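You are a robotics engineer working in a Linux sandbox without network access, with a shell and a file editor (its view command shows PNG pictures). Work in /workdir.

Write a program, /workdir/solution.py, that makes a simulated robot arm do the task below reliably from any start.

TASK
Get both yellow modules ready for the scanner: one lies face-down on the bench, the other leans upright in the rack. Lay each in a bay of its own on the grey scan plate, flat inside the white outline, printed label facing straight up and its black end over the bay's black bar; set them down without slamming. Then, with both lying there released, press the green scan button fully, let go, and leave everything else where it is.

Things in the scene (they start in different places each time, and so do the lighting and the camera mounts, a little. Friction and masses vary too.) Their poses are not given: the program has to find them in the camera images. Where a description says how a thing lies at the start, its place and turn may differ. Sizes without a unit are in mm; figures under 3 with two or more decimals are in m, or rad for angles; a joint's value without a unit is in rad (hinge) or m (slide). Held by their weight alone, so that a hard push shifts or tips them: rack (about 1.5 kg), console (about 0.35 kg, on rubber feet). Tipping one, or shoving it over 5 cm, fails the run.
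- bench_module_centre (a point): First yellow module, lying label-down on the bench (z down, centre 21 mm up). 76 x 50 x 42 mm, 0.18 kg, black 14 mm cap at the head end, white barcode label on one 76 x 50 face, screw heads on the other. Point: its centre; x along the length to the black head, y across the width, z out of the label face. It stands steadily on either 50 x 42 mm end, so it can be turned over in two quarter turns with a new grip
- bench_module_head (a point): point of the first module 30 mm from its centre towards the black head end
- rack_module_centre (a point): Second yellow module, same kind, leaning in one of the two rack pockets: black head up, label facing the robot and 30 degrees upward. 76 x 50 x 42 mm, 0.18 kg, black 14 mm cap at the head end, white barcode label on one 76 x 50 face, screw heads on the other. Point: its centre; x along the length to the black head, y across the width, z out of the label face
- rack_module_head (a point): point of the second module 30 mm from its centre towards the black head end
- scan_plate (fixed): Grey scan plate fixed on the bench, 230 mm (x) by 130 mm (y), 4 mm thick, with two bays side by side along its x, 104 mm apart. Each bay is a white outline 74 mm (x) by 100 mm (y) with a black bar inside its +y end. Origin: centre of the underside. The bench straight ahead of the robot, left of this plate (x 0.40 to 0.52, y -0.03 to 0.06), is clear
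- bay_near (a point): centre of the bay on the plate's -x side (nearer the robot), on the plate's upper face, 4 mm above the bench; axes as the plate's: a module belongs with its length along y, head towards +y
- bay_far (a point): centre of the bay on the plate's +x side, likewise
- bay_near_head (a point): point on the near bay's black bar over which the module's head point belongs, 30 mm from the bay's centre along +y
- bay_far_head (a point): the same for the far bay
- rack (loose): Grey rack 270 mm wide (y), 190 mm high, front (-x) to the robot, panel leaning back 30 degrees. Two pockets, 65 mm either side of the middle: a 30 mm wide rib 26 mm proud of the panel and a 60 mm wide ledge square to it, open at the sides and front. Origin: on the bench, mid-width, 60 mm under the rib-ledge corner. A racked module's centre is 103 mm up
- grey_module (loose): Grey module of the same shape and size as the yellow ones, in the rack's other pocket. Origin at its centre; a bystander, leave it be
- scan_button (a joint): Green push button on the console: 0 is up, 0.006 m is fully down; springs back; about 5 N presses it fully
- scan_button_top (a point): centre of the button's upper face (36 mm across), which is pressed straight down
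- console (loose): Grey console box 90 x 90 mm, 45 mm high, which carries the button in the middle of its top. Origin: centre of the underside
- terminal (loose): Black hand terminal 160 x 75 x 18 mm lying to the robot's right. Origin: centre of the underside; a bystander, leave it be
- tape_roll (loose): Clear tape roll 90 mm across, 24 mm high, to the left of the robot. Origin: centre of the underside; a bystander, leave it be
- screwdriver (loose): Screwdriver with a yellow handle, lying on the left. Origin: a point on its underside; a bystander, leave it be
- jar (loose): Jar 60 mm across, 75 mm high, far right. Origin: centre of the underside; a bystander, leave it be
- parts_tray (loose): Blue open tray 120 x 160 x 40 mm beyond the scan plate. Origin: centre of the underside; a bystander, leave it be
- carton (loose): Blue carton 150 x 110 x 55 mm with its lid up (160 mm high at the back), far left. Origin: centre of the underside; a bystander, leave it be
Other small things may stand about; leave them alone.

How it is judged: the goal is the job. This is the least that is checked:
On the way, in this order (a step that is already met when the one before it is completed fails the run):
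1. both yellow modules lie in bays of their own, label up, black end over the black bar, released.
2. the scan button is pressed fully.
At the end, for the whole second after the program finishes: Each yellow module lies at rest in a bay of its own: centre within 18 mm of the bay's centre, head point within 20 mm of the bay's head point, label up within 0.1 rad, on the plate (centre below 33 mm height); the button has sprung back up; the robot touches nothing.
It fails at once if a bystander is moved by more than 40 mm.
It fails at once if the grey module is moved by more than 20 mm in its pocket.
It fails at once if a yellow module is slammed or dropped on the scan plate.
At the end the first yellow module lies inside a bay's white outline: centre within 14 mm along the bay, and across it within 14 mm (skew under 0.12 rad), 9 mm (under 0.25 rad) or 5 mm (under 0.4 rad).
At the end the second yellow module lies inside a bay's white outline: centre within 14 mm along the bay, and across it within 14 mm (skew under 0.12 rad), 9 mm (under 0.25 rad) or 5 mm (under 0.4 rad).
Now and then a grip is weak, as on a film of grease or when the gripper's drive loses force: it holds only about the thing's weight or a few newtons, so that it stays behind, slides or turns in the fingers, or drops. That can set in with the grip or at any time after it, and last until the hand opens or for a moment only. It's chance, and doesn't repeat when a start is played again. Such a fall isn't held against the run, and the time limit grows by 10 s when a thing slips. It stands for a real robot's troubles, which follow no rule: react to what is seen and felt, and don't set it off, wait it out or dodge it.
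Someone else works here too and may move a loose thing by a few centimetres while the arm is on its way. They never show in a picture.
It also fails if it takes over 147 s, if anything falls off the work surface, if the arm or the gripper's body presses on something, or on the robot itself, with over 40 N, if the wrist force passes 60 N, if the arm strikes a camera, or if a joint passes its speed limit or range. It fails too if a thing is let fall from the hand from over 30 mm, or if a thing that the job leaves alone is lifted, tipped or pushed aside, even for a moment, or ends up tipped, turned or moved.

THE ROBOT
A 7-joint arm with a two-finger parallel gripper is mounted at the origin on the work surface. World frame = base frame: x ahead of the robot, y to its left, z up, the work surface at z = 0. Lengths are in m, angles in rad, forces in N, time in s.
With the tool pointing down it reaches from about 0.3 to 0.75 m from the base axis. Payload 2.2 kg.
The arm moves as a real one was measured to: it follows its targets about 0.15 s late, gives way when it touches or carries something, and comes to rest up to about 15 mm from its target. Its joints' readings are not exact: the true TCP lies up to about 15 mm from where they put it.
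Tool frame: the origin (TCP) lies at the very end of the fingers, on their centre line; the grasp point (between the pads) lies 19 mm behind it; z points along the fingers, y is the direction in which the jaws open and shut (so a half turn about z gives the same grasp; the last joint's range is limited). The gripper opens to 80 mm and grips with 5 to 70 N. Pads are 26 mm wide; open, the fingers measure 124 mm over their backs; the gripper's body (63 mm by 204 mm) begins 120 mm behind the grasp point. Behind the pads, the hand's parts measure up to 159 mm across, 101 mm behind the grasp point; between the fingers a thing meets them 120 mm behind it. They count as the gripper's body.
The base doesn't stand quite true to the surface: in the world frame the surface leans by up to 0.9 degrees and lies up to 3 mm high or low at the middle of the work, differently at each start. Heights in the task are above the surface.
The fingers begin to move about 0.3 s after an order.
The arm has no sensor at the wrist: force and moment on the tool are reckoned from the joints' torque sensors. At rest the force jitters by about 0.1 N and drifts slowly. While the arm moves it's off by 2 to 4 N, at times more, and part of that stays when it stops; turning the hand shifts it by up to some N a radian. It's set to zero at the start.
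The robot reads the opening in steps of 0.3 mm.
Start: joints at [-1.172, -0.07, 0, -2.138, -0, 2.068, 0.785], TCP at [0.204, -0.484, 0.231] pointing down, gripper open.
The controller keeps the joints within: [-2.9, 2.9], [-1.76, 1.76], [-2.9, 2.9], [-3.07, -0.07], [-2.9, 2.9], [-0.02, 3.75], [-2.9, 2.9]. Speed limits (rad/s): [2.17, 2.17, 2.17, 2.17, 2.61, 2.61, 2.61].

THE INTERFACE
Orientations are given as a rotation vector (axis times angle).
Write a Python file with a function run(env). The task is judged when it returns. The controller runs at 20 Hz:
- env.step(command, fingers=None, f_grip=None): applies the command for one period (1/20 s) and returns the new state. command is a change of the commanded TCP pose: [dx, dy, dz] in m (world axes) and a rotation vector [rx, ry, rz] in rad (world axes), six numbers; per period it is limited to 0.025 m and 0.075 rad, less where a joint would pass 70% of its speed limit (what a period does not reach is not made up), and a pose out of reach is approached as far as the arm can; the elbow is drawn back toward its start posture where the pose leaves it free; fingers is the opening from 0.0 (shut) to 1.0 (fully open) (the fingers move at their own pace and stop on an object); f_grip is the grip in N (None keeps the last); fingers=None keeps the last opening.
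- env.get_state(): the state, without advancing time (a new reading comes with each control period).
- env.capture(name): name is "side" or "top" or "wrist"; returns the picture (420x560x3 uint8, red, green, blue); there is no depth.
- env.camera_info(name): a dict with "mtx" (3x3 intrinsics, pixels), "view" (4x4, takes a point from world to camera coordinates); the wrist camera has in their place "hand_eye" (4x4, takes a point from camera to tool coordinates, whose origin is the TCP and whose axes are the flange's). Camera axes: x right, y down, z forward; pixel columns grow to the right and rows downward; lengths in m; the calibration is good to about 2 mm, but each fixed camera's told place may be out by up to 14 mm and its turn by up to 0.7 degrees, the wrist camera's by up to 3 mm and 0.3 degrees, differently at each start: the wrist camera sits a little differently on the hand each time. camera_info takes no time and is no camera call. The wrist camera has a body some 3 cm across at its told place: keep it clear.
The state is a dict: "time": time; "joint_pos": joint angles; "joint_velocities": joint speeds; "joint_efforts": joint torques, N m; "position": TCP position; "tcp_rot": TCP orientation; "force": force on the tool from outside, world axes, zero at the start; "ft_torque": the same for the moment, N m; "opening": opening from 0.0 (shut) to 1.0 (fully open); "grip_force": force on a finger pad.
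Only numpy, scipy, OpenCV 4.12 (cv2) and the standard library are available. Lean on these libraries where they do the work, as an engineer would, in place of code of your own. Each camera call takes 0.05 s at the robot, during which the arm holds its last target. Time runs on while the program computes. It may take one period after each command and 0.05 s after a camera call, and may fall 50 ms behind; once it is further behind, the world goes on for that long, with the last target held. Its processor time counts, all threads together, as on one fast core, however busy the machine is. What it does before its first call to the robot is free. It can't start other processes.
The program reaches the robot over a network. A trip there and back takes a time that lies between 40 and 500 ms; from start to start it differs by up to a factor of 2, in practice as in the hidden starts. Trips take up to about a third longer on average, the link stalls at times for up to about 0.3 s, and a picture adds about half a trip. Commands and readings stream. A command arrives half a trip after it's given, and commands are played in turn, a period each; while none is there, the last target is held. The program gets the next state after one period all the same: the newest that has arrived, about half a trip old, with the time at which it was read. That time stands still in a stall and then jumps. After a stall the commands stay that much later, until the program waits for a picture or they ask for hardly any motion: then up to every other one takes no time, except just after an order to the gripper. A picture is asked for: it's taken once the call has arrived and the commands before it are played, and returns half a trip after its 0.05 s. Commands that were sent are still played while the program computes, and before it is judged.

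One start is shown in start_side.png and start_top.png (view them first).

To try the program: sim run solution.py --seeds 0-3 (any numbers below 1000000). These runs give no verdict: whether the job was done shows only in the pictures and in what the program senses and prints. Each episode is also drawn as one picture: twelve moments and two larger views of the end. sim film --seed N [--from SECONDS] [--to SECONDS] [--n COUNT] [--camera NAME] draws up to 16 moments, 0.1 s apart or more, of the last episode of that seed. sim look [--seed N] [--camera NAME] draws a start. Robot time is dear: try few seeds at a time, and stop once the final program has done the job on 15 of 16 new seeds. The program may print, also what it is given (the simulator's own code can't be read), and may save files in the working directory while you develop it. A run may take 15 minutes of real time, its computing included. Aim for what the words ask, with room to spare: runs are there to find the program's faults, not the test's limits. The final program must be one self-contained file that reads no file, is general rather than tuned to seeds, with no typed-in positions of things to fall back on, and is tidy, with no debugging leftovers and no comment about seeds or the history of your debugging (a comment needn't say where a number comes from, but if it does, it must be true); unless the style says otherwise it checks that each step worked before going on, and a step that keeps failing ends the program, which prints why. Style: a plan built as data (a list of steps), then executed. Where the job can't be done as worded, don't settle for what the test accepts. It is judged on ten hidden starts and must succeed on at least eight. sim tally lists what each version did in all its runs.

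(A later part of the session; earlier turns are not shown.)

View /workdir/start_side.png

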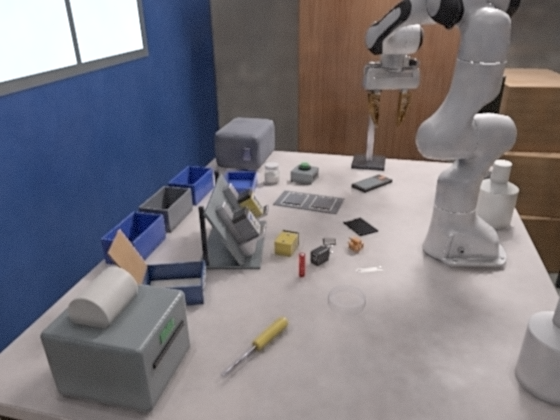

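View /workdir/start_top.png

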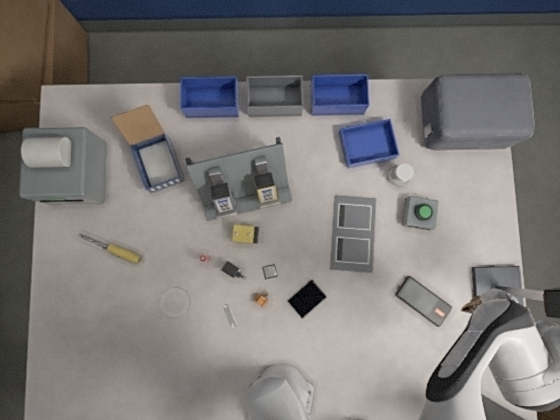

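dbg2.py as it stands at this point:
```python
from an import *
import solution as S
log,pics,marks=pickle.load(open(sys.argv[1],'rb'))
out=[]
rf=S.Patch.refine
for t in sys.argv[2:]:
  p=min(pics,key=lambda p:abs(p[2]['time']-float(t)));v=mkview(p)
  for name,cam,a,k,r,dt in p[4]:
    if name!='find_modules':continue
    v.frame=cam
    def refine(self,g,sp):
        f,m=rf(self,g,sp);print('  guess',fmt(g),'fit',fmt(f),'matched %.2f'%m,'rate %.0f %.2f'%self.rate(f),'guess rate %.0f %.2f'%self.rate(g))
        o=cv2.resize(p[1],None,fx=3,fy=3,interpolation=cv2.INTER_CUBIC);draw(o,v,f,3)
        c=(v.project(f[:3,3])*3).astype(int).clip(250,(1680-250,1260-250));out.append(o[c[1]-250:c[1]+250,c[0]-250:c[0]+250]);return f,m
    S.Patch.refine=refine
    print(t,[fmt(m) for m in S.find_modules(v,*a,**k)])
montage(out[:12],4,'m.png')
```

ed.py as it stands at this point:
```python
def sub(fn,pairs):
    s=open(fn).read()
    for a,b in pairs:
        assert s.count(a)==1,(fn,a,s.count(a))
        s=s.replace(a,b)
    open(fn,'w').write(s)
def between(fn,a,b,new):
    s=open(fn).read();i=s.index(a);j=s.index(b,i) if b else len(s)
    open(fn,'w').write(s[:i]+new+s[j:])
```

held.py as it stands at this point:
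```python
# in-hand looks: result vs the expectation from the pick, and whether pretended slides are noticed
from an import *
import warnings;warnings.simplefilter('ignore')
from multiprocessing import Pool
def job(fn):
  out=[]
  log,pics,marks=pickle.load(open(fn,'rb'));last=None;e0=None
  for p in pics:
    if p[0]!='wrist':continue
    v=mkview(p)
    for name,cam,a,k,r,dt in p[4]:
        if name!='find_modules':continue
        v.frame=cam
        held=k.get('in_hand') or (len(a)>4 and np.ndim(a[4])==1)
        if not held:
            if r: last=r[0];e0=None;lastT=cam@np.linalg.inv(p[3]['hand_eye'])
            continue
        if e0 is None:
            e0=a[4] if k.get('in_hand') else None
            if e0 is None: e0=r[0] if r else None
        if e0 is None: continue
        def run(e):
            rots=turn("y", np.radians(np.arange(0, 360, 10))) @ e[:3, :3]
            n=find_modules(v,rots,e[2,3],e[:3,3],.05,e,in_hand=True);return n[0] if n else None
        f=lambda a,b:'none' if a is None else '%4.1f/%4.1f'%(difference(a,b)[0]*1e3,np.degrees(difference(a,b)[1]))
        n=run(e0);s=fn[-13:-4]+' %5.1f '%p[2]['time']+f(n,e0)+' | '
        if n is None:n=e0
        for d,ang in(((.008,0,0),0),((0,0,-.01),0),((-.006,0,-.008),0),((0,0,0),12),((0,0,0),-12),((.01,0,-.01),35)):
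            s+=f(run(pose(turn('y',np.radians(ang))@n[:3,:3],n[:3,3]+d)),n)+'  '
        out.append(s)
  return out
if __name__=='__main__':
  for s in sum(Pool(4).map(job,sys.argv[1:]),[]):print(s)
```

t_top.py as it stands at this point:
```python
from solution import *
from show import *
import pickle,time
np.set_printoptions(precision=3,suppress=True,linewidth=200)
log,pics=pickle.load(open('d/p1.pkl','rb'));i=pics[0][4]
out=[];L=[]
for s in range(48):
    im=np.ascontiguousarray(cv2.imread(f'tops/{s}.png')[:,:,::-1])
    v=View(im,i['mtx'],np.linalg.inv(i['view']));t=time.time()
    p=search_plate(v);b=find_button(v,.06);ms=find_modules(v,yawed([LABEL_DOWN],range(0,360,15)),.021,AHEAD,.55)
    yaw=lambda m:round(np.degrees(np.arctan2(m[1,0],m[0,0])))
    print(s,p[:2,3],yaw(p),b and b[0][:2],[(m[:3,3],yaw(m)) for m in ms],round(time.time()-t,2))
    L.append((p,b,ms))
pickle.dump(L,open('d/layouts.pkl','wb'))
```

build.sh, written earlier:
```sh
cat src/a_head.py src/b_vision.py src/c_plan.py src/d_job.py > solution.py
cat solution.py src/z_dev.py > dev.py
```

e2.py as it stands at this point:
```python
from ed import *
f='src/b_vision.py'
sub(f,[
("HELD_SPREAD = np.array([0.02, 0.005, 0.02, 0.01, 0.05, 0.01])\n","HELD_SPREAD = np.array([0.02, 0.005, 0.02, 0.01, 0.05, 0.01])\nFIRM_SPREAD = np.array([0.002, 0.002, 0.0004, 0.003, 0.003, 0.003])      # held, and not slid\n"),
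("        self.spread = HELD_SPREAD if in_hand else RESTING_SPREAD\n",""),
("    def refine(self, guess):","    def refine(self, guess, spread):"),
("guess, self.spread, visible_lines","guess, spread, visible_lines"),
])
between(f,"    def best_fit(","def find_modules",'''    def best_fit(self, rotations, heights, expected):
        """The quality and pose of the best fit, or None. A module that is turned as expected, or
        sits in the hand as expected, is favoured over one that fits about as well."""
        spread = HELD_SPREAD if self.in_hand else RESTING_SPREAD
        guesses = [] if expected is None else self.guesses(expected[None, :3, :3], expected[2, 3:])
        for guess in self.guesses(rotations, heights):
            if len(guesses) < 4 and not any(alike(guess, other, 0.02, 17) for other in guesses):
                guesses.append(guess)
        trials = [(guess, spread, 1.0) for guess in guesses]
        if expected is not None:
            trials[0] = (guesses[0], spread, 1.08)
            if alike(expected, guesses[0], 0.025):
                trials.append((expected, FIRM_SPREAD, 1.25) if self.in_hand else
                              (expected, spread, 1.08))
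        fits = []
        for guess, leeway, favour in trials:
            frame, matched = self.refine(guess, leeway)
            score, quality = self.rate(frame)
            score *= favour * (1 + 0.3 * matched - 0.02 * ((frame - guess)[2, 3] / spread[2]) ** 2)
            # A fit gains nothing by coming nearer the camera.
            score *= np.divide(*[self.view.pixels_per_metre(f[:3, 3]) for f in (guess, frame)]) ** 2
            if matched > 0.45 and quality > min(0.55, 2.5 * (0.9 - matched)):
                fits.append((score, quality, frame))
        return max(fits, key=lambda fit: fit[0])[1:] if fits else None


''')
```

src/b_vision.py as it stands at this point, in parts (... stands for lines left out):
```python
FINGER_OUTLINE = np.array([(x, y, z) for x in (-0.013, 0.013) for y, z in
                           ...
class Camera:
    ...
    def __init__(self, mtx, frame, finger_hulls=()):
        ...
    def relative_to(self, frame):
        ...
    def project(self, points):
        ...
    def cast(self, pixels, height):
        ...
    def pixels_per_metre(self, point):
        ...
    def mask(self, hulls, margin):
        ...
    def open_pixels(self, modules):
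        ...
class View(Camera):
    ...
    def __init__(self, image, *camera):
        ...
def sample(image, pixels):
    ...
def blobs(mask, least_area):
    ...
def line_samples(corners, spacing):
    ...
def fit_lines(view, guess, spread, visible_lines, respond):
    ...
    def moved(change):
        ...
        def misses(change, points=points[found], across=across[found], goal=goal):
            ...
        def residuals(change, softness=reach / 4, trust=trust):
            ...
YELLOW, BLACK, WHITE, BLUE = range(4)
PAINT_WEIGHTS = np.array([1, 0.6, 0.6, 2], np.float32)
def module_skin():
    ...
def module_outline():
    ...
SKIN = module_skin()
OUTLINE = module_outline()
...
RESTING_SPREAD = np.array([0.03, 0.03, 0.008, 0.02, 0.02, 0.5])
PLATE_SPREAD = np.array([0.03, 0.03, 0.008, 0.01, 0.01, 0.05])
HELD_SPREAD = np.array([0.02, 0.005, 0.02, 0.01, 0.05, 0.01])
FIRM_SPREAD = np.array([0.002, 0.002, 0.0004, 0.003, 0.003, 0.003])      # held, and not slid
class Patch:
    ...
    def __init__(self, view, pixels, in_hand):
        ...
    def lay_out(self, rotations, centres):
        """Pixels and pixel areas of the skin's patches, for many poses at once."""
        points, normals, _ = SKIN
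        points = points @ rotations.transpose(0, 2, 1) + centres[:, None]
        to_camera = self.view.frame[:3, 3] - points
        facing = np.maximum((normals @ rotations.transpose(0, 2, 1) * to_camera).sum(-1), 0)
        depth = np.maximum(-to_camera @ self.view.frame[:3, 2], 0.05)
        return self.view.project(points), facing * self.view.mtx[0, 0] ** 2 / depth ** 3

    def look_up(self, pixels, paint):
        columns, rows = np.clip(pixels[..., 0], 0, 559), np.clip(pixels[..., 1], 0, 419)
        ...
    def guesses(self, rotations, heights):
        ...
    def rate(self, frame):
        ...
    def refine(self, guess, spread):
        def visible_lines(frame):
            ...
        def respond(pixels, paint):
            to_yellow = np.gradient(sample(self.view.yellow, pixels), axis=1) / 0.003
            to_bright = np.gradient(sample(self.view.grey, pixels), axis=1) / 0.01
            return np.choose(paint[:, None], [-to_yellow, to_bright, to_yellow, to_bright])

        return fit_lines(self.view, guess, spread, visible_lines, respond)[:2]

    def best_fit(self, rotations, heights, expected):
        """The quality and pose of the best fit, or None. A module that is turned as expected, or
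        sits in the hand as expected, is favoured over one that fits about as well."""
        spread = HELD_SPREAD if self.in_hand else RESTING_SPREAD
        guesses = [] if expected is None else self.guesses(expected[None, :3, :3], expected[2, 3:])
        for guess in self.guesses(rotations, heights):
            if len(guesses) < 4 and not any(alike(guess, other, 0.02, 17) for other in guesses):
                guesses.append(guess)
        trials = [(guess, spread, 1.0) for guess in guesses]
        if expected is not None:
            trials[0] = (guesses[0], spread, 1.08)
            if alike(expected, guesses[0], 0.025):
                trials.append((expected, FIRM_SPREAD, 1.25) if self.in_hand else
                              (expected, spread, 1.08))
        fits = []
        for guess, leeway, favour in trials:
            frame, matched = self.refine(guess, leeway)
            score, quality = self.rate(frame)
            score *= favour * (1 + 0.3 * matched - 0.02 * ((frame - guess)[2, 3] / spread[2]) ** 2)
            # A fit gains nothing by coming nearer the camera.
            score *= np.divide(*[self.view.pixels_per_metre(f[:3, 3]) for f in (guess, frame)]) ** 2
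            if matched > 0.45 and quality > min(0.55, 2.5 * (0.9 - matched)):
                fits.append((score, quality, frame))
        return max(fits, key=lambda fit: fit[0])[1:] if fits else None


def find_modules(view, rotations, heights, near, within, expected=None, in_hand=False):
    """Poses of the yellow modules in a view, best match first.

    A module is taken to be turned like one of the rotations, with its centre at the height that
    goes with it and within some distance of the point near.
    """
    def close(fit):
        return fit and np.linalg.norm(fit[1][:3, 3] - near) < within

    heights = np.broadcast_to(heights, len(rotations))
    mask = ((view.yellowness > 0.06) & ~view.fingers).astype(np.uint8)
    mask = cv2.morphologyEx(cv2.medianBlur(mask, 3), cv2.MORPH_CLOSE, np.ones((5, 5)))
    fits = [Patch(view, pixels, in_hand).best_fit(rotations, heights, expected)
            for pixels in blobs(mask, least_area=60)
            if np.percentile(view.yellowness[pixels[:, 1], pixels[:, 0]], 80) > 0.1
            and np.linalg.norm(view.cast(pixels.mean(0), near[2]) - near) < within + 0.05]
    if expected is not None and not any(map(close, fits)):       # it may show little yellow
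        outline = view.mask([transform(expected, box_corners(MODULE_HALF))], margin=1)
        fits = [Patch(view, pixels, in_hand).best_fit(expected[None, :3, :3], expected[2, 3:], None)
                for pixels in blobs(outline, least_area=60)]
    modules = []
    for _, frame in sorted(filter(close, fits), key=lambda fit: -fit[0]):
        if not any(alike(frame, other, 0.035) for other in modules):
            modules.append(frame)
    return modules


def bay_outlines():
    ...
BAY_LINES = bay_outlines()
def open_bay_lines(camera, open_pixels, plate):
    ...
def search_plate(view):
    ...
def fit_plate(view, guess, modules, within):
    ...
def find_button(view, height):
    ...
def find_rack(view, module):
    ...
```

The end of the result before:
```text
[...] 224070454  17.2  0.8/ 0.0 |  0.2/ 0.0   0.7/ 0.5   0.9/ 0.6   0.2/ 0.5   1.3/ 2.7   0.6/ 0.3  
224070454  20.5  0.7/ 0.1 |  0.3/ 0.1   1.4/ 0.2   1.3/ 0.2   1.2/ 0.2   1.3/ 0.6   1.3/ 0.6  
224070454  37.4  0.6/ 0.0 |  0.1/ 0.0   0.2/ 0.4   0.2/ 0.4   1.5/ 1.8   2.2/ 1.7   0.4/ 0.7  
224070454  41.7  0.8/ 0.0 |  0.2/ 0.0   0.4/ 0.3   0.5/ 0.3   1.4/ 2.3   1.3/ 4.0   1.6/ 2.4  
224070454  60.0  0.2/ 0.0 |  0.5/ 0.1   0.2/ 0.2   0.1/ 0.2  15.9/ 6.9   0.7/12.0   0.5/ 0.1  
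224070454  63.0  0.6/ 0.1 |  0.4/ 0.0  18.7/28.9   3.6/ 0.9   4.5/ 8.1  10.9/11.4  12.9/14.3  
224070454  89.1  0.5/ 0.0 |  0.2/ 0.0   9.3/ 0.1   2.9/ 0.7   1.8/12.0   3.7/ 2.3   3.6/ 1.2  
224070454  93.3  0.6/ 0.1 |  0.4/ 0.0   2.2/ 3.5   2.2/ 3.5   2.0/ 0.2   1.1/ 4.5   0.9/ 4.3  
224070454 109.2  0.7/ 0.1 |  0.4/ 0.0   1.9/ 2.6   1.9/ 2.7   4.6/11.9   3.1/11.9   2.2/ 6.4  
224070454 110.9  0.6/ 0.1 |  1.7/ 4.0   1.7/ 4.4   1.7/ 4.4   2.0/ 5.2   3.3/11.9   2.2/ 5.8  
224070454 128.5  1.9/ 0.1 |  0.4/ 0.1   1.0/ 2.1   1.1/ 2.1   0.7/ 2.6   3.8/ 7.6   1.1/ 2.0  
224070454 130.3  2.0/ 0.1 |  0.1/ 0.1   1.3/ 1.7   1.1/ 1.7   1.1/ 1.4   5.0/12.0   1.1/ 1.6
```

```bash
cd /workdir && python3 dbg2.py d/r_223984234.pkl 33.7 37.3 2>/dev/null; python3 an.py d/r_223984234.pkl 30 40 | cut -c1-200; python3 dbg2.py d/r_223984234.pkl 33.7 37.3 >/dev/null 2>&1
```

View /workdir/m.png

```text
  guess [ 0.8  0.9 -5.4] [-55.   0. 180.] fit [ 0.1  1.2 -4.8] [-55.3   0.  179.9] matched 0.71 rate 10111 0.96 guess rate 10265 0.96
  guess [15.4  0.8 -5.4] [-75.   0. 180.] fit [9.6 1.1 5.2] [-75.5   0.  179.9] matched 0.83 rate 8619 1.00 guess rate 6718 0.67
  guess [ 0.8  0.9 -5.4] [ 25.   0. 180.] fit [-11.6  -3.9  20.5] [  24.5    0.  -180. ] matched 0.49 rate 8537 0.92 guess rate 9221 0.72
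  guess [ 0.8  0.9 -5.4] [  5.   0. 180.] fit [ -3.7   1.1 -10.4] [  5.1  -0.  180. ] matched 0.53 rate 8090 0.59 guess rate 9175 0.71
  guess [-0.5 -0.  -5.4] [-55.   0. 180.] fit [ 0.1  1.1 -5.2] [-55.1   0.  180. ] matched 0.69 rate 10202 0.96 guess rate 10033 0.94
33.7 ['[ 0.1  1.1 -5.2] [-55.1   0.  180. ]']
  guess [ 2.6  1.1 -4.8] [-55.2   0.  179.9] fit [ 0.5  1.  -6.7] [ -55.2    0.  -180. ] matched 0.76 rate 8013 0.77 guess rate 8650 0.82
  guess [24.3  0.9 -4.8] [-85.2   0.1 179.9] fit [16.1  1.   3.3] [-84.1  -0.  179.8] matched 0.42 rate 8679 0.93 guess rate 6451 0.62
  guess [38.1  0.8 -4.8] [-105.2    0.1  180. ] fit [34.2  0.7  5.1] [-104.1   -0.3 -179.9] matched 0.09 rate 4476 0.41 guess rate 4956 0.40
  guess [-4.9  1.1 -4.8] [ 14.8  -0.1 179.9] fit [-7.9 -2.8 15.6] [ 14.5  -0.1 179.9] matched 0.43 rate 4322 0.44 guess rate 3670 0.30
  guess [ 0.1  1.2 -4.8] [-55.2   0.  179.9] fit [ 0.1  1.1 -5.2] [-55.1   0.  179.9] matched 0.75 rate 7905 0.77 guess rate 7899 0.77
37.3 ['[ 0.1  1.1 -5.2] [-55.1   0.  179.9]']
33.7 wrist tool [524.9 302.2  74.3 -54.8   0.3  90.2] op 47.8 F 40
      mod 36 held 0.06s ['[ 0.1  1.2 -4.8] [-55.2   0.  179.9]'] exp [-0.5 -0.  -5.4] [-55.   0. 180.]
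37.3 wrist tool [416.5  25.6 117.4  31.5  21.6 119.2] op 47.8 F 40
      mod 36 held 0.06s ['[ 0.5  1.  -6.7] [-55.2   0.  180. ]'] exp [ 0.1  1.2 -4.8] [-55.2   0.  179.9]
```

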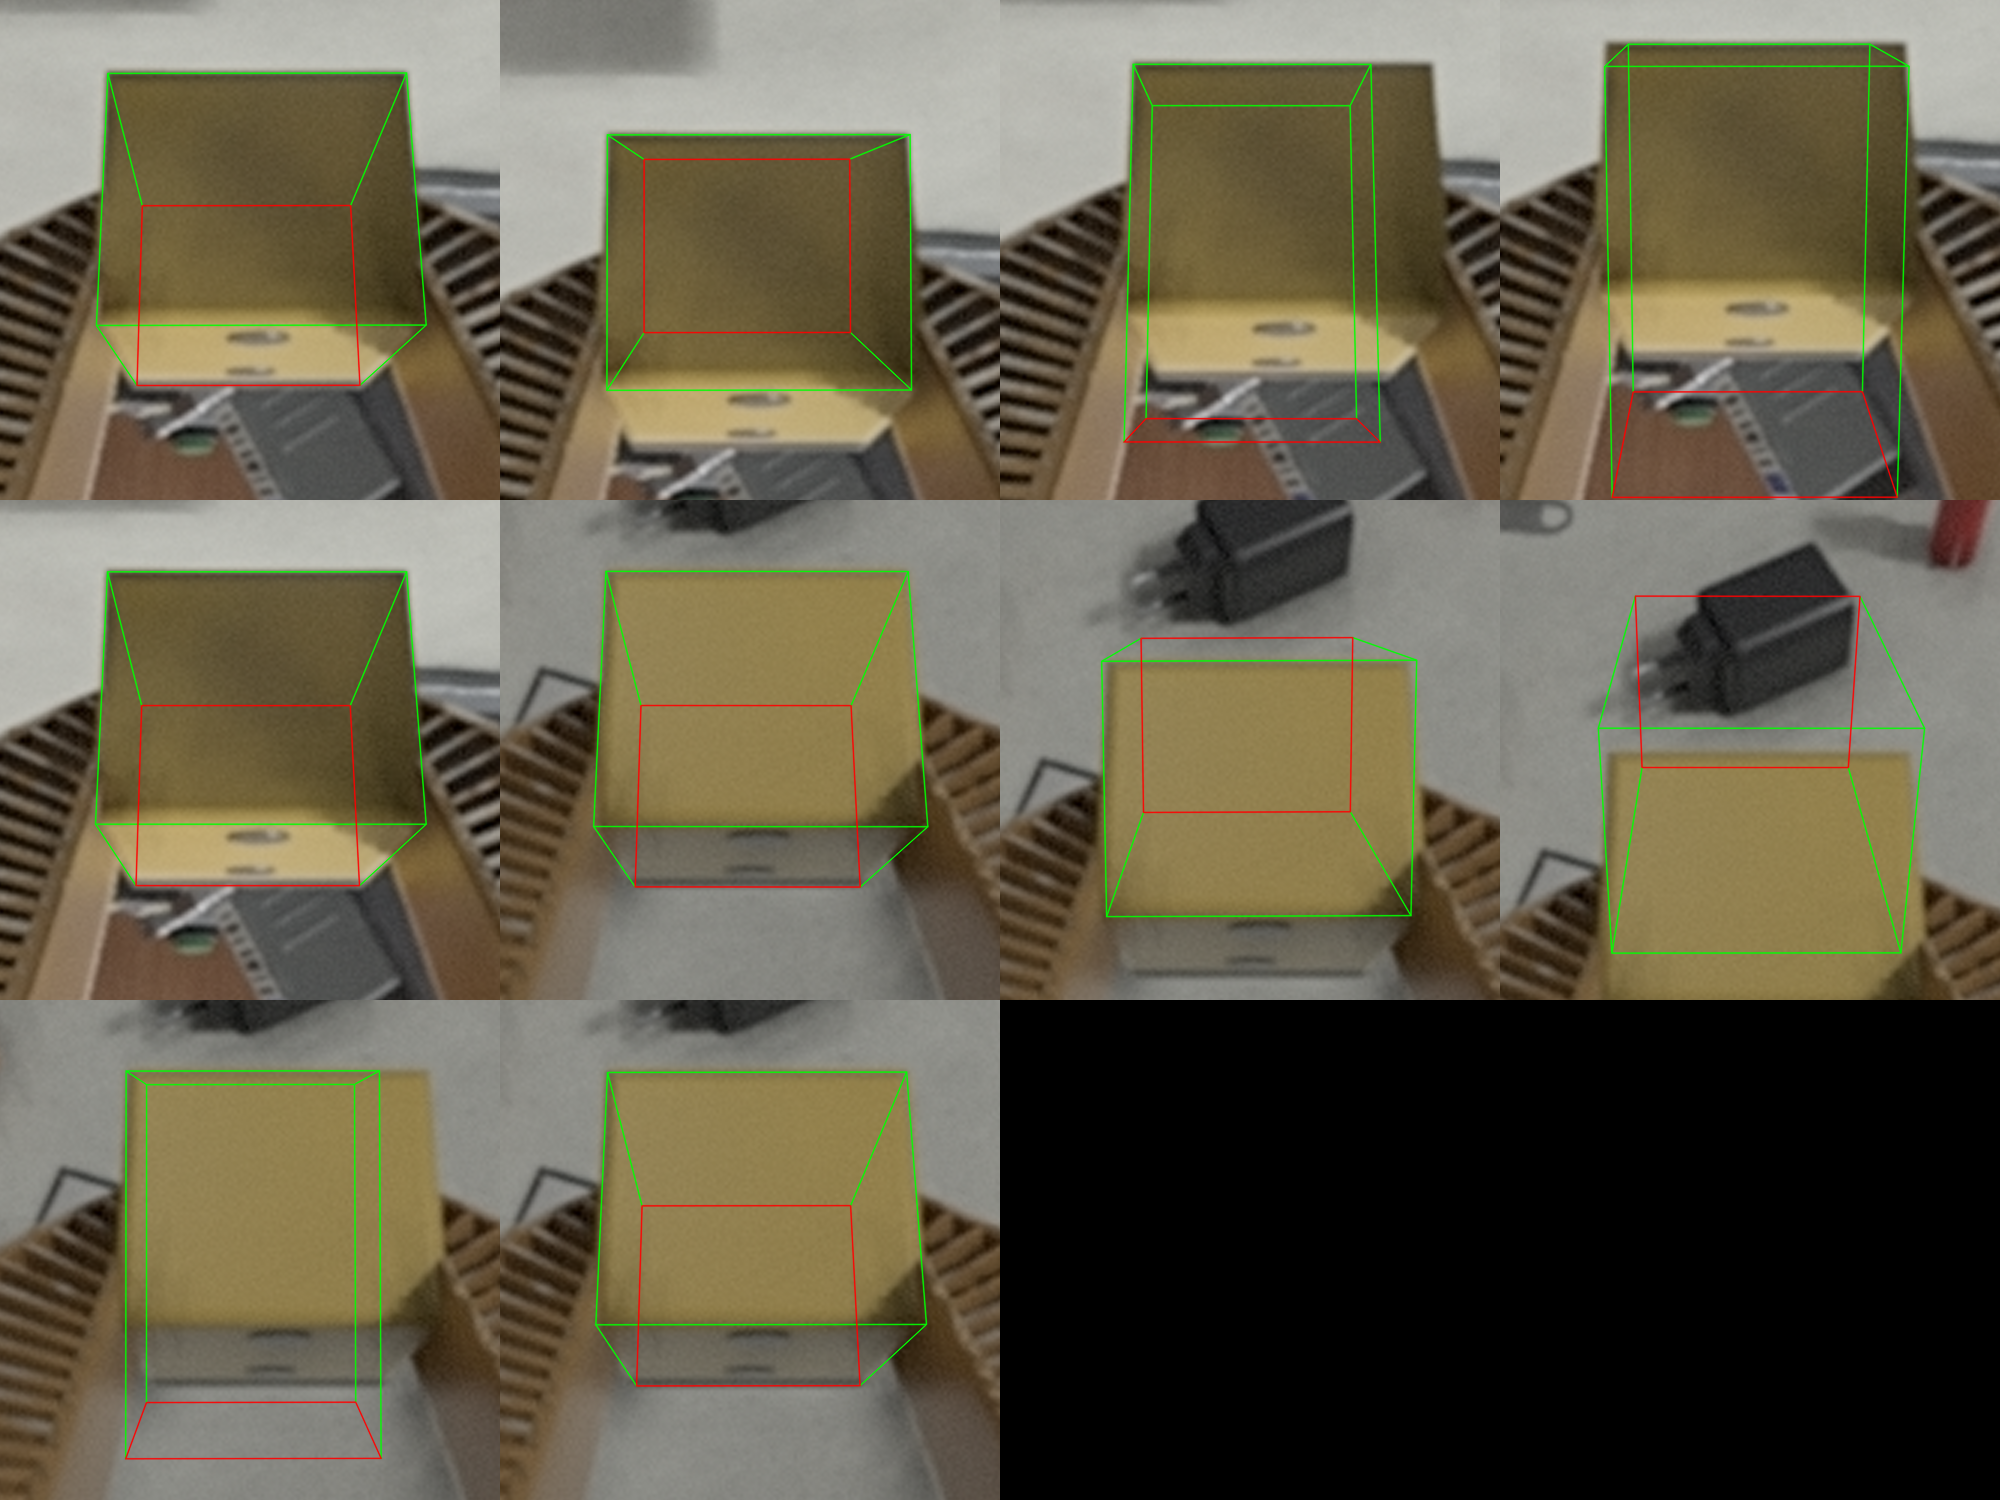

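```bash
cd /workdir && cat > e3.py <<'E'
from ed import *
f='src/b_vision.py'
sub(f,[
("""        depth = np.maximum(-to_camera @ self.view.frame[:3, 2], 0.05)
        return self.view.project(points), facing * self.view.mtx[0, 0] ** 2 / depth ** 3
""","""        depth = np.maximum(-to_camera @ self.view.frame[:3, 2], 0.05)
        # Seen at a grazing angle, paint mirrors its surroundings, so it counts for less.
        facing *= np.minimum(facing / (0.4 * depth * np.linalg.norm(normals, axis=1)), 1)
        return self.view.project(points), facing * self.view.mtx[0, 0] ** 2 / depth ** 3
"""),
("""    heights = np.broadcast_to(heights, len(rotations))
""","""    if expected is not None:
        outline = view.mask([transform(expected, box_corners(MODULE_HALF))], margin=1)
        on_expected = [Patch(view, pixels, in_hand) for pixels in blobs(outline, least_area=60)]
        for patch in on_expected if in_hand else []:
            frame, matched = patch.refine(expected, FIRM_SPREAD)
            if matched > 0.6 and patch.rate(frame)[1] > 0.68:        # it hasn't slid
                return [frame]
    heights = np.broadcast_to(heights, len(rotations))
"""),
("""        outline = view.mask([transform(expected, box_corners(MODULE_HALF))], margin=1)
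        fits = [Patch(view, pixels, in_hand).best_fit(expected[None, :3, :3], expected[2, 3:], None)
                for pixels in blobs(outline, least_area=60)]
""","""        fits = [patch.best_fit(expected[None, :3, :3], expected[2, 3:], expected)
                for patch in on_expected]
"""),
])
between(f,"    def best_fit(","def find_modules",'''    def best_fit(self, rotations, heights, expected):
        """The quality and pose of the best fit, or None. A module turned like the expected pose
        is favoured over one that fits about as well."""
        spread = HELD_SPREAD if self.in_hand else RESTING_SPREAD
        tried = [] if expected is None else self.guesses(expected[None, :3, :3], expected[2, 3:])
        for guess in self.guesses(rotations, heights):
            if len(tried) < 4 and not any(alike(guess, other, 0.02, 17) for other in tried):
                tried.append(guess)
        if expected is not None and alike(expected, tried[0], 0.025):
            tried.append(expected)
        fits = []
        for guess in tried:
            frame, matched = self.refine(guess, spread)
            score, quality = self.rate(frame)
            growth = np.divide(*[self.view.pixels_per_metre(f[:3, 3]) for f in (frame, guess)])
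            score /= max(growth, 1) ** 2     # a fit gains nothing by coming nearer the camera
            score *= 1.08 if expected is not None and alike(guess, expected, np.inf, 1) else 1
            score *= 1 + 0.5 * matched - 0.02 * ((frame - guess)[2, 3] / spread[2]) ** 2
            if matched > 0.45 and quality > min(0.55, 2.5 * (0.9 - matched)):
                fits.append((score, quality, frame))
        return max(fits, key=lambda fit: fit[0])[1:] if fits else None


''')
E
python3 e3.py; sh build.sh;export OMP_NUM_THREADS=1 OPENBLAS_NUM_THREADS=1; python3 held.py old/r_2236* d/r_*; python3 pert.py; python3 t_top.py | tail -50 | cut -c1-150
```

```text
223622807  12.7  0.2/ 0.0 |  0.2/ 0.0  10.1/ 0.1   0.6/ 0.4   0.3/ 0.1   0.5/ 0.7   0.6/ 0.8  
223622807  15.8  0.2/ 0.1 |  0.1/ 0.1   0.3/ 0.7   0.3/ 0.6   0.5/ 0.3   0.3/ 1.0   0.4/ 1.0  
223622807  29.6  0.3/ 0.1 |  0.2/ 0.1   2.0/ 1.0   2.0/ 0.9   7.0/ 3.3   0.8/ 0.4   2.8/ 1.3  
223622807  33.1  0.4/ 0.1 |  0.4/ 0.0   1.5/ 0.3   1.5/ 0.4   2.3/ 0.9   2.1/ 3.9   1.0/ 0.1  
223622807  48.9  0.3/ 0.0 |  0.3/ 0.0   9.9/ 0.1   7.8/ 0.1   1.1/12.0   0.3/ 2.0   0.4/ 0.6  
223622807  52.2  0.6/ 0.0 |  0.3/ 0.1   0.6/ 1.2   0.6/ 1.2   0.3/ 2.9   0.3/ 3.5   0.3/ 2.3  
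223624362  14.6  0.1/ 0.0 |  0.7/ 1.0   0.7/ 1.0   0.7/ 1.0   1.0/ 1.6   1.4/ 2.2  18.7/35.0  
223624362  17.9  0.2/ 0.1 |  0.2/ 0.1   0.6/ 0.5   0.5/ 0.5   0.4/ 1.2   0.8/ 1.3   0.4/ 0.3  
223624362  42.5  0.2/ 0.0 |  0.2/ 0.0   0.7/ 1.4   0.6/ 1.3   3.9/ 8.0   0.6/12.0   0.8/ 0.4  
223624362  46.6  0.5/ 0.0 |  0.1/ 0.0   0.5/ 0.2   0.7/ 0.1   4.3/12.0   4.3/ 4.8   1.4/ 2.2  
223629156  13.3  0.6/ 0.4 |  0.1/ 0.1   0.1/ 0.0   0.0/ 0.0   0.3/ 0.3   0.4/ 0.4   1.0/ 2.0  
223629156  16.4  0.4/ 0.9 |  0.1/ 0.1   0.0/ 0.1   0.1/ 0.1   0.5/ 0.5   0.2/ 0.3   0.3/ 0.1  
223629156  30.4  0.6/ 0.0 |  0.4/ 0.1   2.7/ 1.4   2.6/ 1.4   4.8/ 2.4   3.9/ 1.9   3.5/ 1.7  
223629156  33.6  0.6/ 0.1 |  0.4/ 0.0   1.3/ 0.2   1.2/ 0.2   1.0/ 0.1   1.1/ 0.1   1.1/ 0.2  
223629156  49.2  0.1/ 0.1 |  0.1/ 0.3   9.7/ 0.0   0.2/ 0.3   2.1/12.0   0.8/ 1.1   0.6/ 1.1  
223629156  52.3  0.5/ 0.1 |  0.3/ 0.1   9.6/ 0.1   1.4/ 2.9   1.9/ 0.3   3.5/ 1.5   1.1/ 4.1  
223633713  13.3  0.1/ 0.0 |  0.1/ 0.0   0.4/ 0.4   0.3/ 0.3   0.4/ 0.6   0.2/ 0.4   0.3/ 0.4  
223633713  16.5  0.3/ 0.1 |  0.1/ 0.1   0.1/ 0.2   0.0/ 0.2   0.4/ 0.6   0.2/ 0.3   0.2/ 0.4  
223633713  29.9  0.3/ 0.0 |  4.6/ 2.3   4.7/ 2.4   4.4/ 2.2   5.2/ 2.8   0.3/ 0.2   5.0/ 2.4  
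223633713  33.1  0.7/ 0.1 |  3.4/ 1.1   3.4/ 1.2   3.3/ 1.1   4.4/ 1.8   3.0/ 0.9   3.2/ 1.1  
223633713  49.2  0.4/ 0.0 |  0.4/ 0.0   9.7/ 0.1   7.7/ 0.1   0.7/ 1.4   0.7/ 2.8   0.8/ 0.4  
223633713  52.4  0.4/ 0.0 |  0.3/ 0.0   9.4/ 0.1   7.2/ 0.1   1.2/12.0   0.1/11.9   2.9/ 1.2  
223976654  12.8  1.6/ 0.1 |  0.2/ 0.1  10.0/ 0.1   0.2/ 0.6   0.4/ 1.0   0.2/ 0.5   0.1/ 0.4  
223976654  15.8  1.5/ 0.1 |  0.1/ 0.1   0.7/ 0.8   0.7/ 0.8   1.0/ 1.2   0.5/ 0.4   0.7/ 0.4  
223976654  30.0  1.8/ 0.1 |  0.2/ 0.1   1.3/ 0.6   1.3/ 0.6   1.9/ 1.2   0.3/ 0.1   2.2/ 1.2  
223976654  33.4  1.6/ 0.0 |  0.2/ 0.0   0.8/ 0.2   0.8/ 0.2   1.4/ 0.6   0.1/ 0.4   0.2/ 0.2  
223976654  49.3  1.5/ 0.1 |  0.1/ 0.1   0.4/ 0.2   0.5/ 0.2   2.4/ 2.3   1.5/12.0   2.3/ 2.5  
223976654  52.5  1.4/ 0.0 |  0.2/ 0.0   2.3/ 2.0   2.3/ 1.9   1.6/ 2.8   2.9/ 1.3   0.1/ 0.6  
223984234  15.1  1.2/ 0.1 |  0.5/ 0.0   1.4/ 0.3   1.4/ 0.4   1.6/ 0.6   1.8/ 0.9  15.1/35.0  
223984234  18.1  0.9/ 0.1 |  0.3/ 0.1   0.6/ 0.3   0.6/ 0.4   0.4/ 0.7   0.5/ 0.1   0.5/ 0.5  
223984234  33.7  1.2/ 0.1 |  0.4/ 0.2   0.2/ 0.4   0.3/ 0.3  11.5/29.8   3.1/ 6.4  11.4/30.0  
223984234  37.3  1.3/ 0.1 |  1.0/ 0.2   1.3/ 0.2   1.3/ 0.2   8.1/ 9.5  14.3/19.6  11.6/14.8  
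223984234  52.9  1.1/ 0.1 |  0.1/ 0.1   1.0/ 2.3   1.1/ 2.4   0.4/ 1.5   0.6/ 3.5   0.8/ 2.2  
223984234  56.5  1.0/ 0.1 |  0.5/ 1.5   0.6/ 1.4   7.5/ 0.1   1.5/12.0   0.4/ 2.9   0.5/ 3.0  
223999800  14.6  0.8/ 0.0 |  1.4/ 0.9   1.4/ 0.9   1.3/ 0.9   3.3/12.0   2.0/ 1.8   1.2/ 0.5  
223999800  18.0  0.8/ 0.0 |  0.4/ 0.0   1.0/ 0.2   1.0/ 0.2   0.7/ 1.3   1.6/ 1.1   1.0/ 0.3  
223999800  38.1  1.0/ 0.0 |  0.1/ 0.1   0.2/ 0.2   0.2/ 0.3   4.5/ 6.0   2.7/ 3.0   1.5/ 1.6  
223999800  41.8  1.2/ 0.0 |  3.9/ 3.6   2.1/ 1.0   3.9/ 3.7   6.9/ 7.9   5.5/ 5.2   8.2/10.4  
223999800  57.3  1.0/ 0.0 | 14.9/ 0.1  14.8/ 0.0  14.8/ 0.0  24.7/12.5  10.1/ 8.0  15.0/ 5.1  
223999800  80.2  1.0/ 0.0 | 14.7/ 0.1  14.8/ 0.1  14.6/ 0.0   7.9/11.5  none  none  
224070454  17.2  0.8/ 0.0 |  0.2/ 0.0   0.9/ 0.6   0.7/ 0.5   0.2/ 0.5   0.5/ 1.1   0.6/ 0.3  
224070454  20.5  0.7/ 0.1 |  0.3/ 0.1   1.4/ 0.2   1.3/ 0.2   1.2/ 0.2   1.2/ 0.6   1.3/ 0.6  
224070454  37.4  0.6/ 0.0 |  0.1/ 0.0   0.2/ 0.4   0.2/ 0.4   2.6/11.9   2.2/ 1.8   0.4/ 0.7  
224070454  41.7  0.8/ 0.0 |  0.2/ 0.0   0.4/ 0.3   0.5/ 0.3   1.4/ 2.3   0.6/ 1.5   0.5/ 0.2  
224070454  60.0  0.2/ 0.0 |  0.5/ 0.1   0.2/ 0.2   0.1/ 0.2  15.3/ 6.6   6.9/10.7  14.5/30.7  
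224070454  63.0  0.6/ 0.1 |  0.4/ 0.0   3.6/ 0.9   3.6/ 0.9   4.5/ 8.1   3.6/ 0.7  12.9/14.3  
224070454  89.1  0.5/ 0.0 |  0.2/ 0.0   9.3/ 0.1   2.8/ 0.5   3.8/ 4.1   3.7/ 2.3   3.0/ 5.8  
224070454  93.3  0.6/ 0.1 |  0.4/ 0.0   2.2/ 2.8   2.2/ 2.9   1.7/ 0.3   1.0/ 4.5   1.6/ 2.3  
224070454 109.2  0.7/ 0.1 |  0.4/ 0.0   1.9/ 2.6   1.9/ 2.7   4.6/11.9   3.1/11.9   2.2/ 6.4  
224070454 110.9  0.6/ 0.1 |  1.7/ 3.8   1.7/ 4.4   1.7/ 4.4   2.0/ 5.2   3.3/11.9   2.2/ 5.8  
224070454 128.5  1.9/ 0.1 |  0.4/ 0.1   1.1/ 2.1   1.1/ 2.1   0.7/ 2.6   0.5/ 2.7   1.1/ 2.0  
224070454 130.3  2.0/ 0.1 |  0.1/ 0.1   0.9/ 1.8   1.1/ 1.7   0.9/ 2.1   2.8/ 5.5   1.1/ 1.6  
('223976654 15.8', True) [0.6 1.4 2.  4.8 3.5] [0.3 0.1 0.6 5.1 0.7]
('223976654 49.3', True) [2.2 0.1 1.8 0.  5.1] [2.7 0.1 0.7 0.1 1.4]
('223976654 52.5', True) [0.  0.8 2.4 0.3 5. ] [0.4 1.5 2.2 0.6 0.8]
('223999800 18.0', True) [0.4 1.4 1.9 5.  3.6] [0.7 0.  0.6 5.1 0.7]
('223999800 57.3', True) [ 1.   1.4 14.6  1.1 14.8] [0.  1.5 2.  0.6 0.7]
('224070454 53.4', False) [0.8 1.1 1.9 1.3 1.3] [  0.1   0.7   0.7 180.  180. ]
('224070454 60.0', True) [0.8 0.  2.2 1.  5.3] [0.5 0.1 0.7 0.5 1.4]
('224070454 73.8', False) [6.5 6.4 6.5 6.4 6.3] [1.2 1.2 1.2 1.2 1.2]
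('224070454 93.3', True) [1.9 2.2 3.9 2.8 2.1] [1.6 0.8 6.8 2.4 0.2]
('224070454 128.5', True) [1.9 0.4 0.1 1.5 0.4] [2.1 4.  0.5 4.4 0.7]
('224070454 130.3', True) [0.1 3.5 0.2 4.1 1.7] [0.4 6.2 0.1 1.1 3.5]
('222949816 74.6', True) [0.3 0.9 1.8 1.3 5.8] [0.1 0.9 1.3 3.6 0.1]
('222949816 94.1', True) [0.3 1.2 0.5 5.2 1.8] [0.  0.4 0.2 1.9 3. ]
('223384687 20.5', False) [9.2 9.2 9.2 9.2 9.2] [1.6 1.6 1.6 1.6 1.6]
('223384687 31.7', False) [9.2 9.2 9.2 9.2 9.2] [1.9 1.9 1.9 1.9 1.9]
('223384687 42.7', False) [9.9 9.9 9.9 9.9 9.9] [1.3 1.2 1.3 1.2 1.3]
('223423762 6.1', False) [12.4 12.3 12.7 12.2 12.3] [2.2 2.3 2.2 2.1 2.3]
('223423762 17.4', True) [1.1 1.7 2.  4.8 3.7] [0.4 0.1 0.6 5.1 0.7]
('223423762 34.7', True) [2.6 2.4 1.4 1.  1.7] [4.1 0.3 2.8 3.7 2.4]
('223423762 36.5', True) [1.6 3.7 1.5 0.5 1.1] [2.2 4.2 1.5 2.6 0.1]
('223423762 54.2', True) [0.8 3.7 1.3 0.7 5.1] [0.2 0.2 3.1 0.1 3. ]
('223423762 73.5', True) [1.6 2.7 6.5 3.3 2.3] [1.1 0.8 1.7 2.4 0.2]
('223622807 15.8', True) [1.2 1.7 2.  4.7 3.6] [0.2 0.1 0.6 5.1 0.7]
('223624362 17.9', True) [0.1 1.5 1.9 4.8 3.6] [0.2 0.1 0.6 5.1 0.7]
('223624362 27.5', False) [5.1 0.3 0.4 0.4 0.5] [3.4 0.8 0.8 0.8 0.8]
('223624362 56.5', False) [  13.6   13.6   13.6 9000.    13.7] [  1.1   1.    1.1 515.7   1.1]
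('223624362 63.6', False) [14.9 14.9 14.9 14.9 14.9] [90. 90. 90. 90. 90.]
('223629156 5.5', False) [9.3 3.8 4.9 4.5 3.3] [1.1 0.8 0.8 0.7 0.8]
('223629156 49.2', True) [0.4 0.1 1.8 0.3 5.2] [1.5 0.1 0.7 0.4 1.4]
('223633713 16.5', True) [1.5 1.7 2.  4.7 3.7] [0.9 0.1 0.6 5.1 0.7]
1000 bad 60 p90 3.547766849326409 time 0.22074360871315002 0.8767876625061035
0 [ 0.435 -0.222] -8 [ 0.444 -0.437] [(array([0.52 , 0.217, 0.02 ]), -78)] 0.33
1 [ 0.483 -0.162] 16 [ 0.471 -0.527] [(array([0.529, 0.29 , 0.02 ]), -72)] 0.31
2 [ 0.501 -0.276] 4 [ 0.445 -0.501] [(array([0.462, 0.146, 0.018]), -88)] 0.3
3 [ 0.411 -0.327] -4 [ 0.479 -0.49 ] [(array([0.549, 0.241, 0.019]), -107)] 0.24
4 [ 0.528 -0.156] -8 [ 0.554 -0.314] [(array([0.478, 0.288, 0.019]), -61)] 0.3
5 [ 0.465 -0.204] -8 [ 0.464 -0.36 ] [(array([0.503, 0.299, 0.02 ]), -87)] 0.32
6 [ 0.444 -0.339] -4 [ 0.449 -0.508] [(array([0.533, 0.159, 0.019]), -73)] 0.3
7 [ 0.489 -0.21 ] -12 [ 0.436 -0.541] [(array([0.551, 0.194, 0.02 ]), -98)] 0.31
8 [ 0.477 -0.282] 0 [ 0.457 -0.453] [(array([0.457, 0.172, 0.018]), -87)] 0.3
9 [ 0.474 -0.294] 8 [ 0.467 -0.487] [(array([0.467, 0.328, 0.019]), -79)] 0.25
10 [ 0.588 -0.135] -4 [ 0.548 -0.331] [(array([0.461, 0.095, 0.02 ]), -109)] 0.3
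11 [ 0.492 -0.33 ] -12 [ 0.419 -0.488] [(array([0.367, 0.253, 0.017]), -88)] 0.29
12 [ 0.522 -0.195] -4 [ 0.575 -0.385] [(array([0.394, 0.232, 0.022]), -70)] 0.3
13 [ 0.63  -0.111] 8 [ 0.517 -0.357] [(array([0.419, 0.366, 0.022]), -107)] 0.3
14 [ 0.369 -0.333] -20 [ 0.579 -0.404] [(array([0.502, 0.11 , 0.019]), -62)] 0.3
15 [ 0.441 -0.276] -24 [ 0.489 -0.485] [(array([0.537, 0.334, 0.019]), -99)] 0.29
16 [ 0.408 -0.3  ] -4 [ 0.424 -0.456] [(array([0.449, 0.053, 0.019]), -114)] 0.3
17 [ 0.6   -0.192] 12 [ 0.598 -0.394] [(array([0.45 , 0.271, 0.021]), -108)] 0.29
18 [ 0.456 -0.237] -16 [ 0.558 -0.461] [(array([0.447, 0.242, 0.02 ]), -63)] 0.24
19 [ 0.411 -0.306] -28 [ 0.48  -0.502] [(array([0.431, 0.162, 0.019]), -112)] 0.3
20 [ 0.504 -0.237] 4 [ 0.542 -0.471] [(array([0.412, 0.328, 0.02 ]), -66)] 0.31
21 [ 0.396 -0.279] -24 [ 0.486 -0.474] [(array([0.519, 0.313, 0.021]), -92)] 0.25
22 [ 0.501 -0.18 ] 16 [ 0.616 -0.408] [(array([0.47 , 0.291, 0.023]), -101)] 0.32
23 [ 0.468 -0.261] -12 [ 0.568 -0.426] [(array([0.531, 0.141, 0.02 ]), -139)] 0.31
24 [ 0.561 -0.135] 8 [ 0.516 -0.385] [(array([0.534, 0.153, 0.019]), -85)] 0.3
25 [ 0.447 -0.3  ] -4 [ 0.491 -0.504] [(array([0.512, 0.137, 0.018]), -100)] 0.25
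26 [ 0.546 -0.141] 12 [ 0.463 -0.418] [(array([0.435, 0.299, 0.018]), -84)] 0.3
27 [ 0.474 -0.258] -16 [ 0.502 -0.514] [(array([0.587, 0.215, 0.021]), -85)] 0.3
28 [ 0.405 -0.324] -28 [ 0.428 -0.529] [(array([0.559, 0.205, 0.022]), -124)] 0.24
29 [ 0.585 -0.168] 0 [ 0.513 -0.548] [(array([0.498, 0.227, 0.022]), -60)] 0.29
30 [ 0.498 -0.204] 12 [ 0.558 -0.354] [(array([0.522, 0.121, 0.021]), -125)] 0.31
31 [ 0.408 -0.273] -8 [ 0.533 -0.433] [(array([0.37 , 0.314, 0.022]), -40)] 0.29
32 [ 0.588 -0.135] -8 [ 0.559 -0.321] [(array([0.489, 0.145, 0.02 ]), -99)] 0.3
33 [ 0.498 -0.231] -8 [ 0.605 -0.403] [(array([0.423, 0.246, 0.022]), -77)] 0.28
34 [ 0.57  -0.102] 20 [ 0.421 -0.465] [(array([0.397, 0.236, 0.019]), -121)] 0.25
35 [ 0.456 -0.228] 16 [ 0.519 -0.432] [(array([0.463, 0.301, 0.021]), -91)] 0.29
36 [ 0.507 -0.192] -4 [ 0.451 -0.485] [(array([0.411, 0.221, 0.02 ]), -67)] 0.23
37 [ 0.441 -0.276] 4 [ 0.443 -0.538] [(array([0.504, 0.194, 0.023]), -94)] 0.31
38 [ 0.477 -0.234] -4 [ 0.533 -0.428] [(array([0.368, 0.266, 0.02 ]), -59)] 0.24
39 [ 0.534 -0.207] 0 [ 0.497 -0.36 ] [(array([0.418, 0.293, 0.018]), -70)] 0.25
40 [ 0.453 -0.261] -24 [ 0.479 -0.465] [(array([0.367, 0.262, 0.022]), -95)] 0.3
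41 [ 0.501 -0.279] 0 [ 0.48  -0.456] [(array([0.431, 0.222, 0.023]), -109)] 0.31
42 [ 0.456 -0.27 ] -4 [ 0.531 -0.474] [(array([0.415, 0.289, 0.021]), -62)] 0.25
43 [ 0.507 -0.18 ] 12 [ 0.505 -0.466] [(array([0.487, 0.329, 0.023]), -100)] 0.3
44 [ 0.456 -0.219] 8 [ 0.544 -0.384] [(array([0.422, 0.21 , 0.021]), -99)] 0.3
45 [ 0.531 -0.288] -8 [ 0.588 -0.45 ] [(array([0.526, 0.268, 0.022]), -94)] 0.3
46 [ 0.516 -0.282] -8 [ 0.51  -0.453] [(array([0.452, 0.147, 0.019]), -115)] 0.3
47 [ 0.495 -0.237] -4 [ 0.532 -0.529] [(array([0.404, 0.298, 0.022]), -81)] 0.3
```

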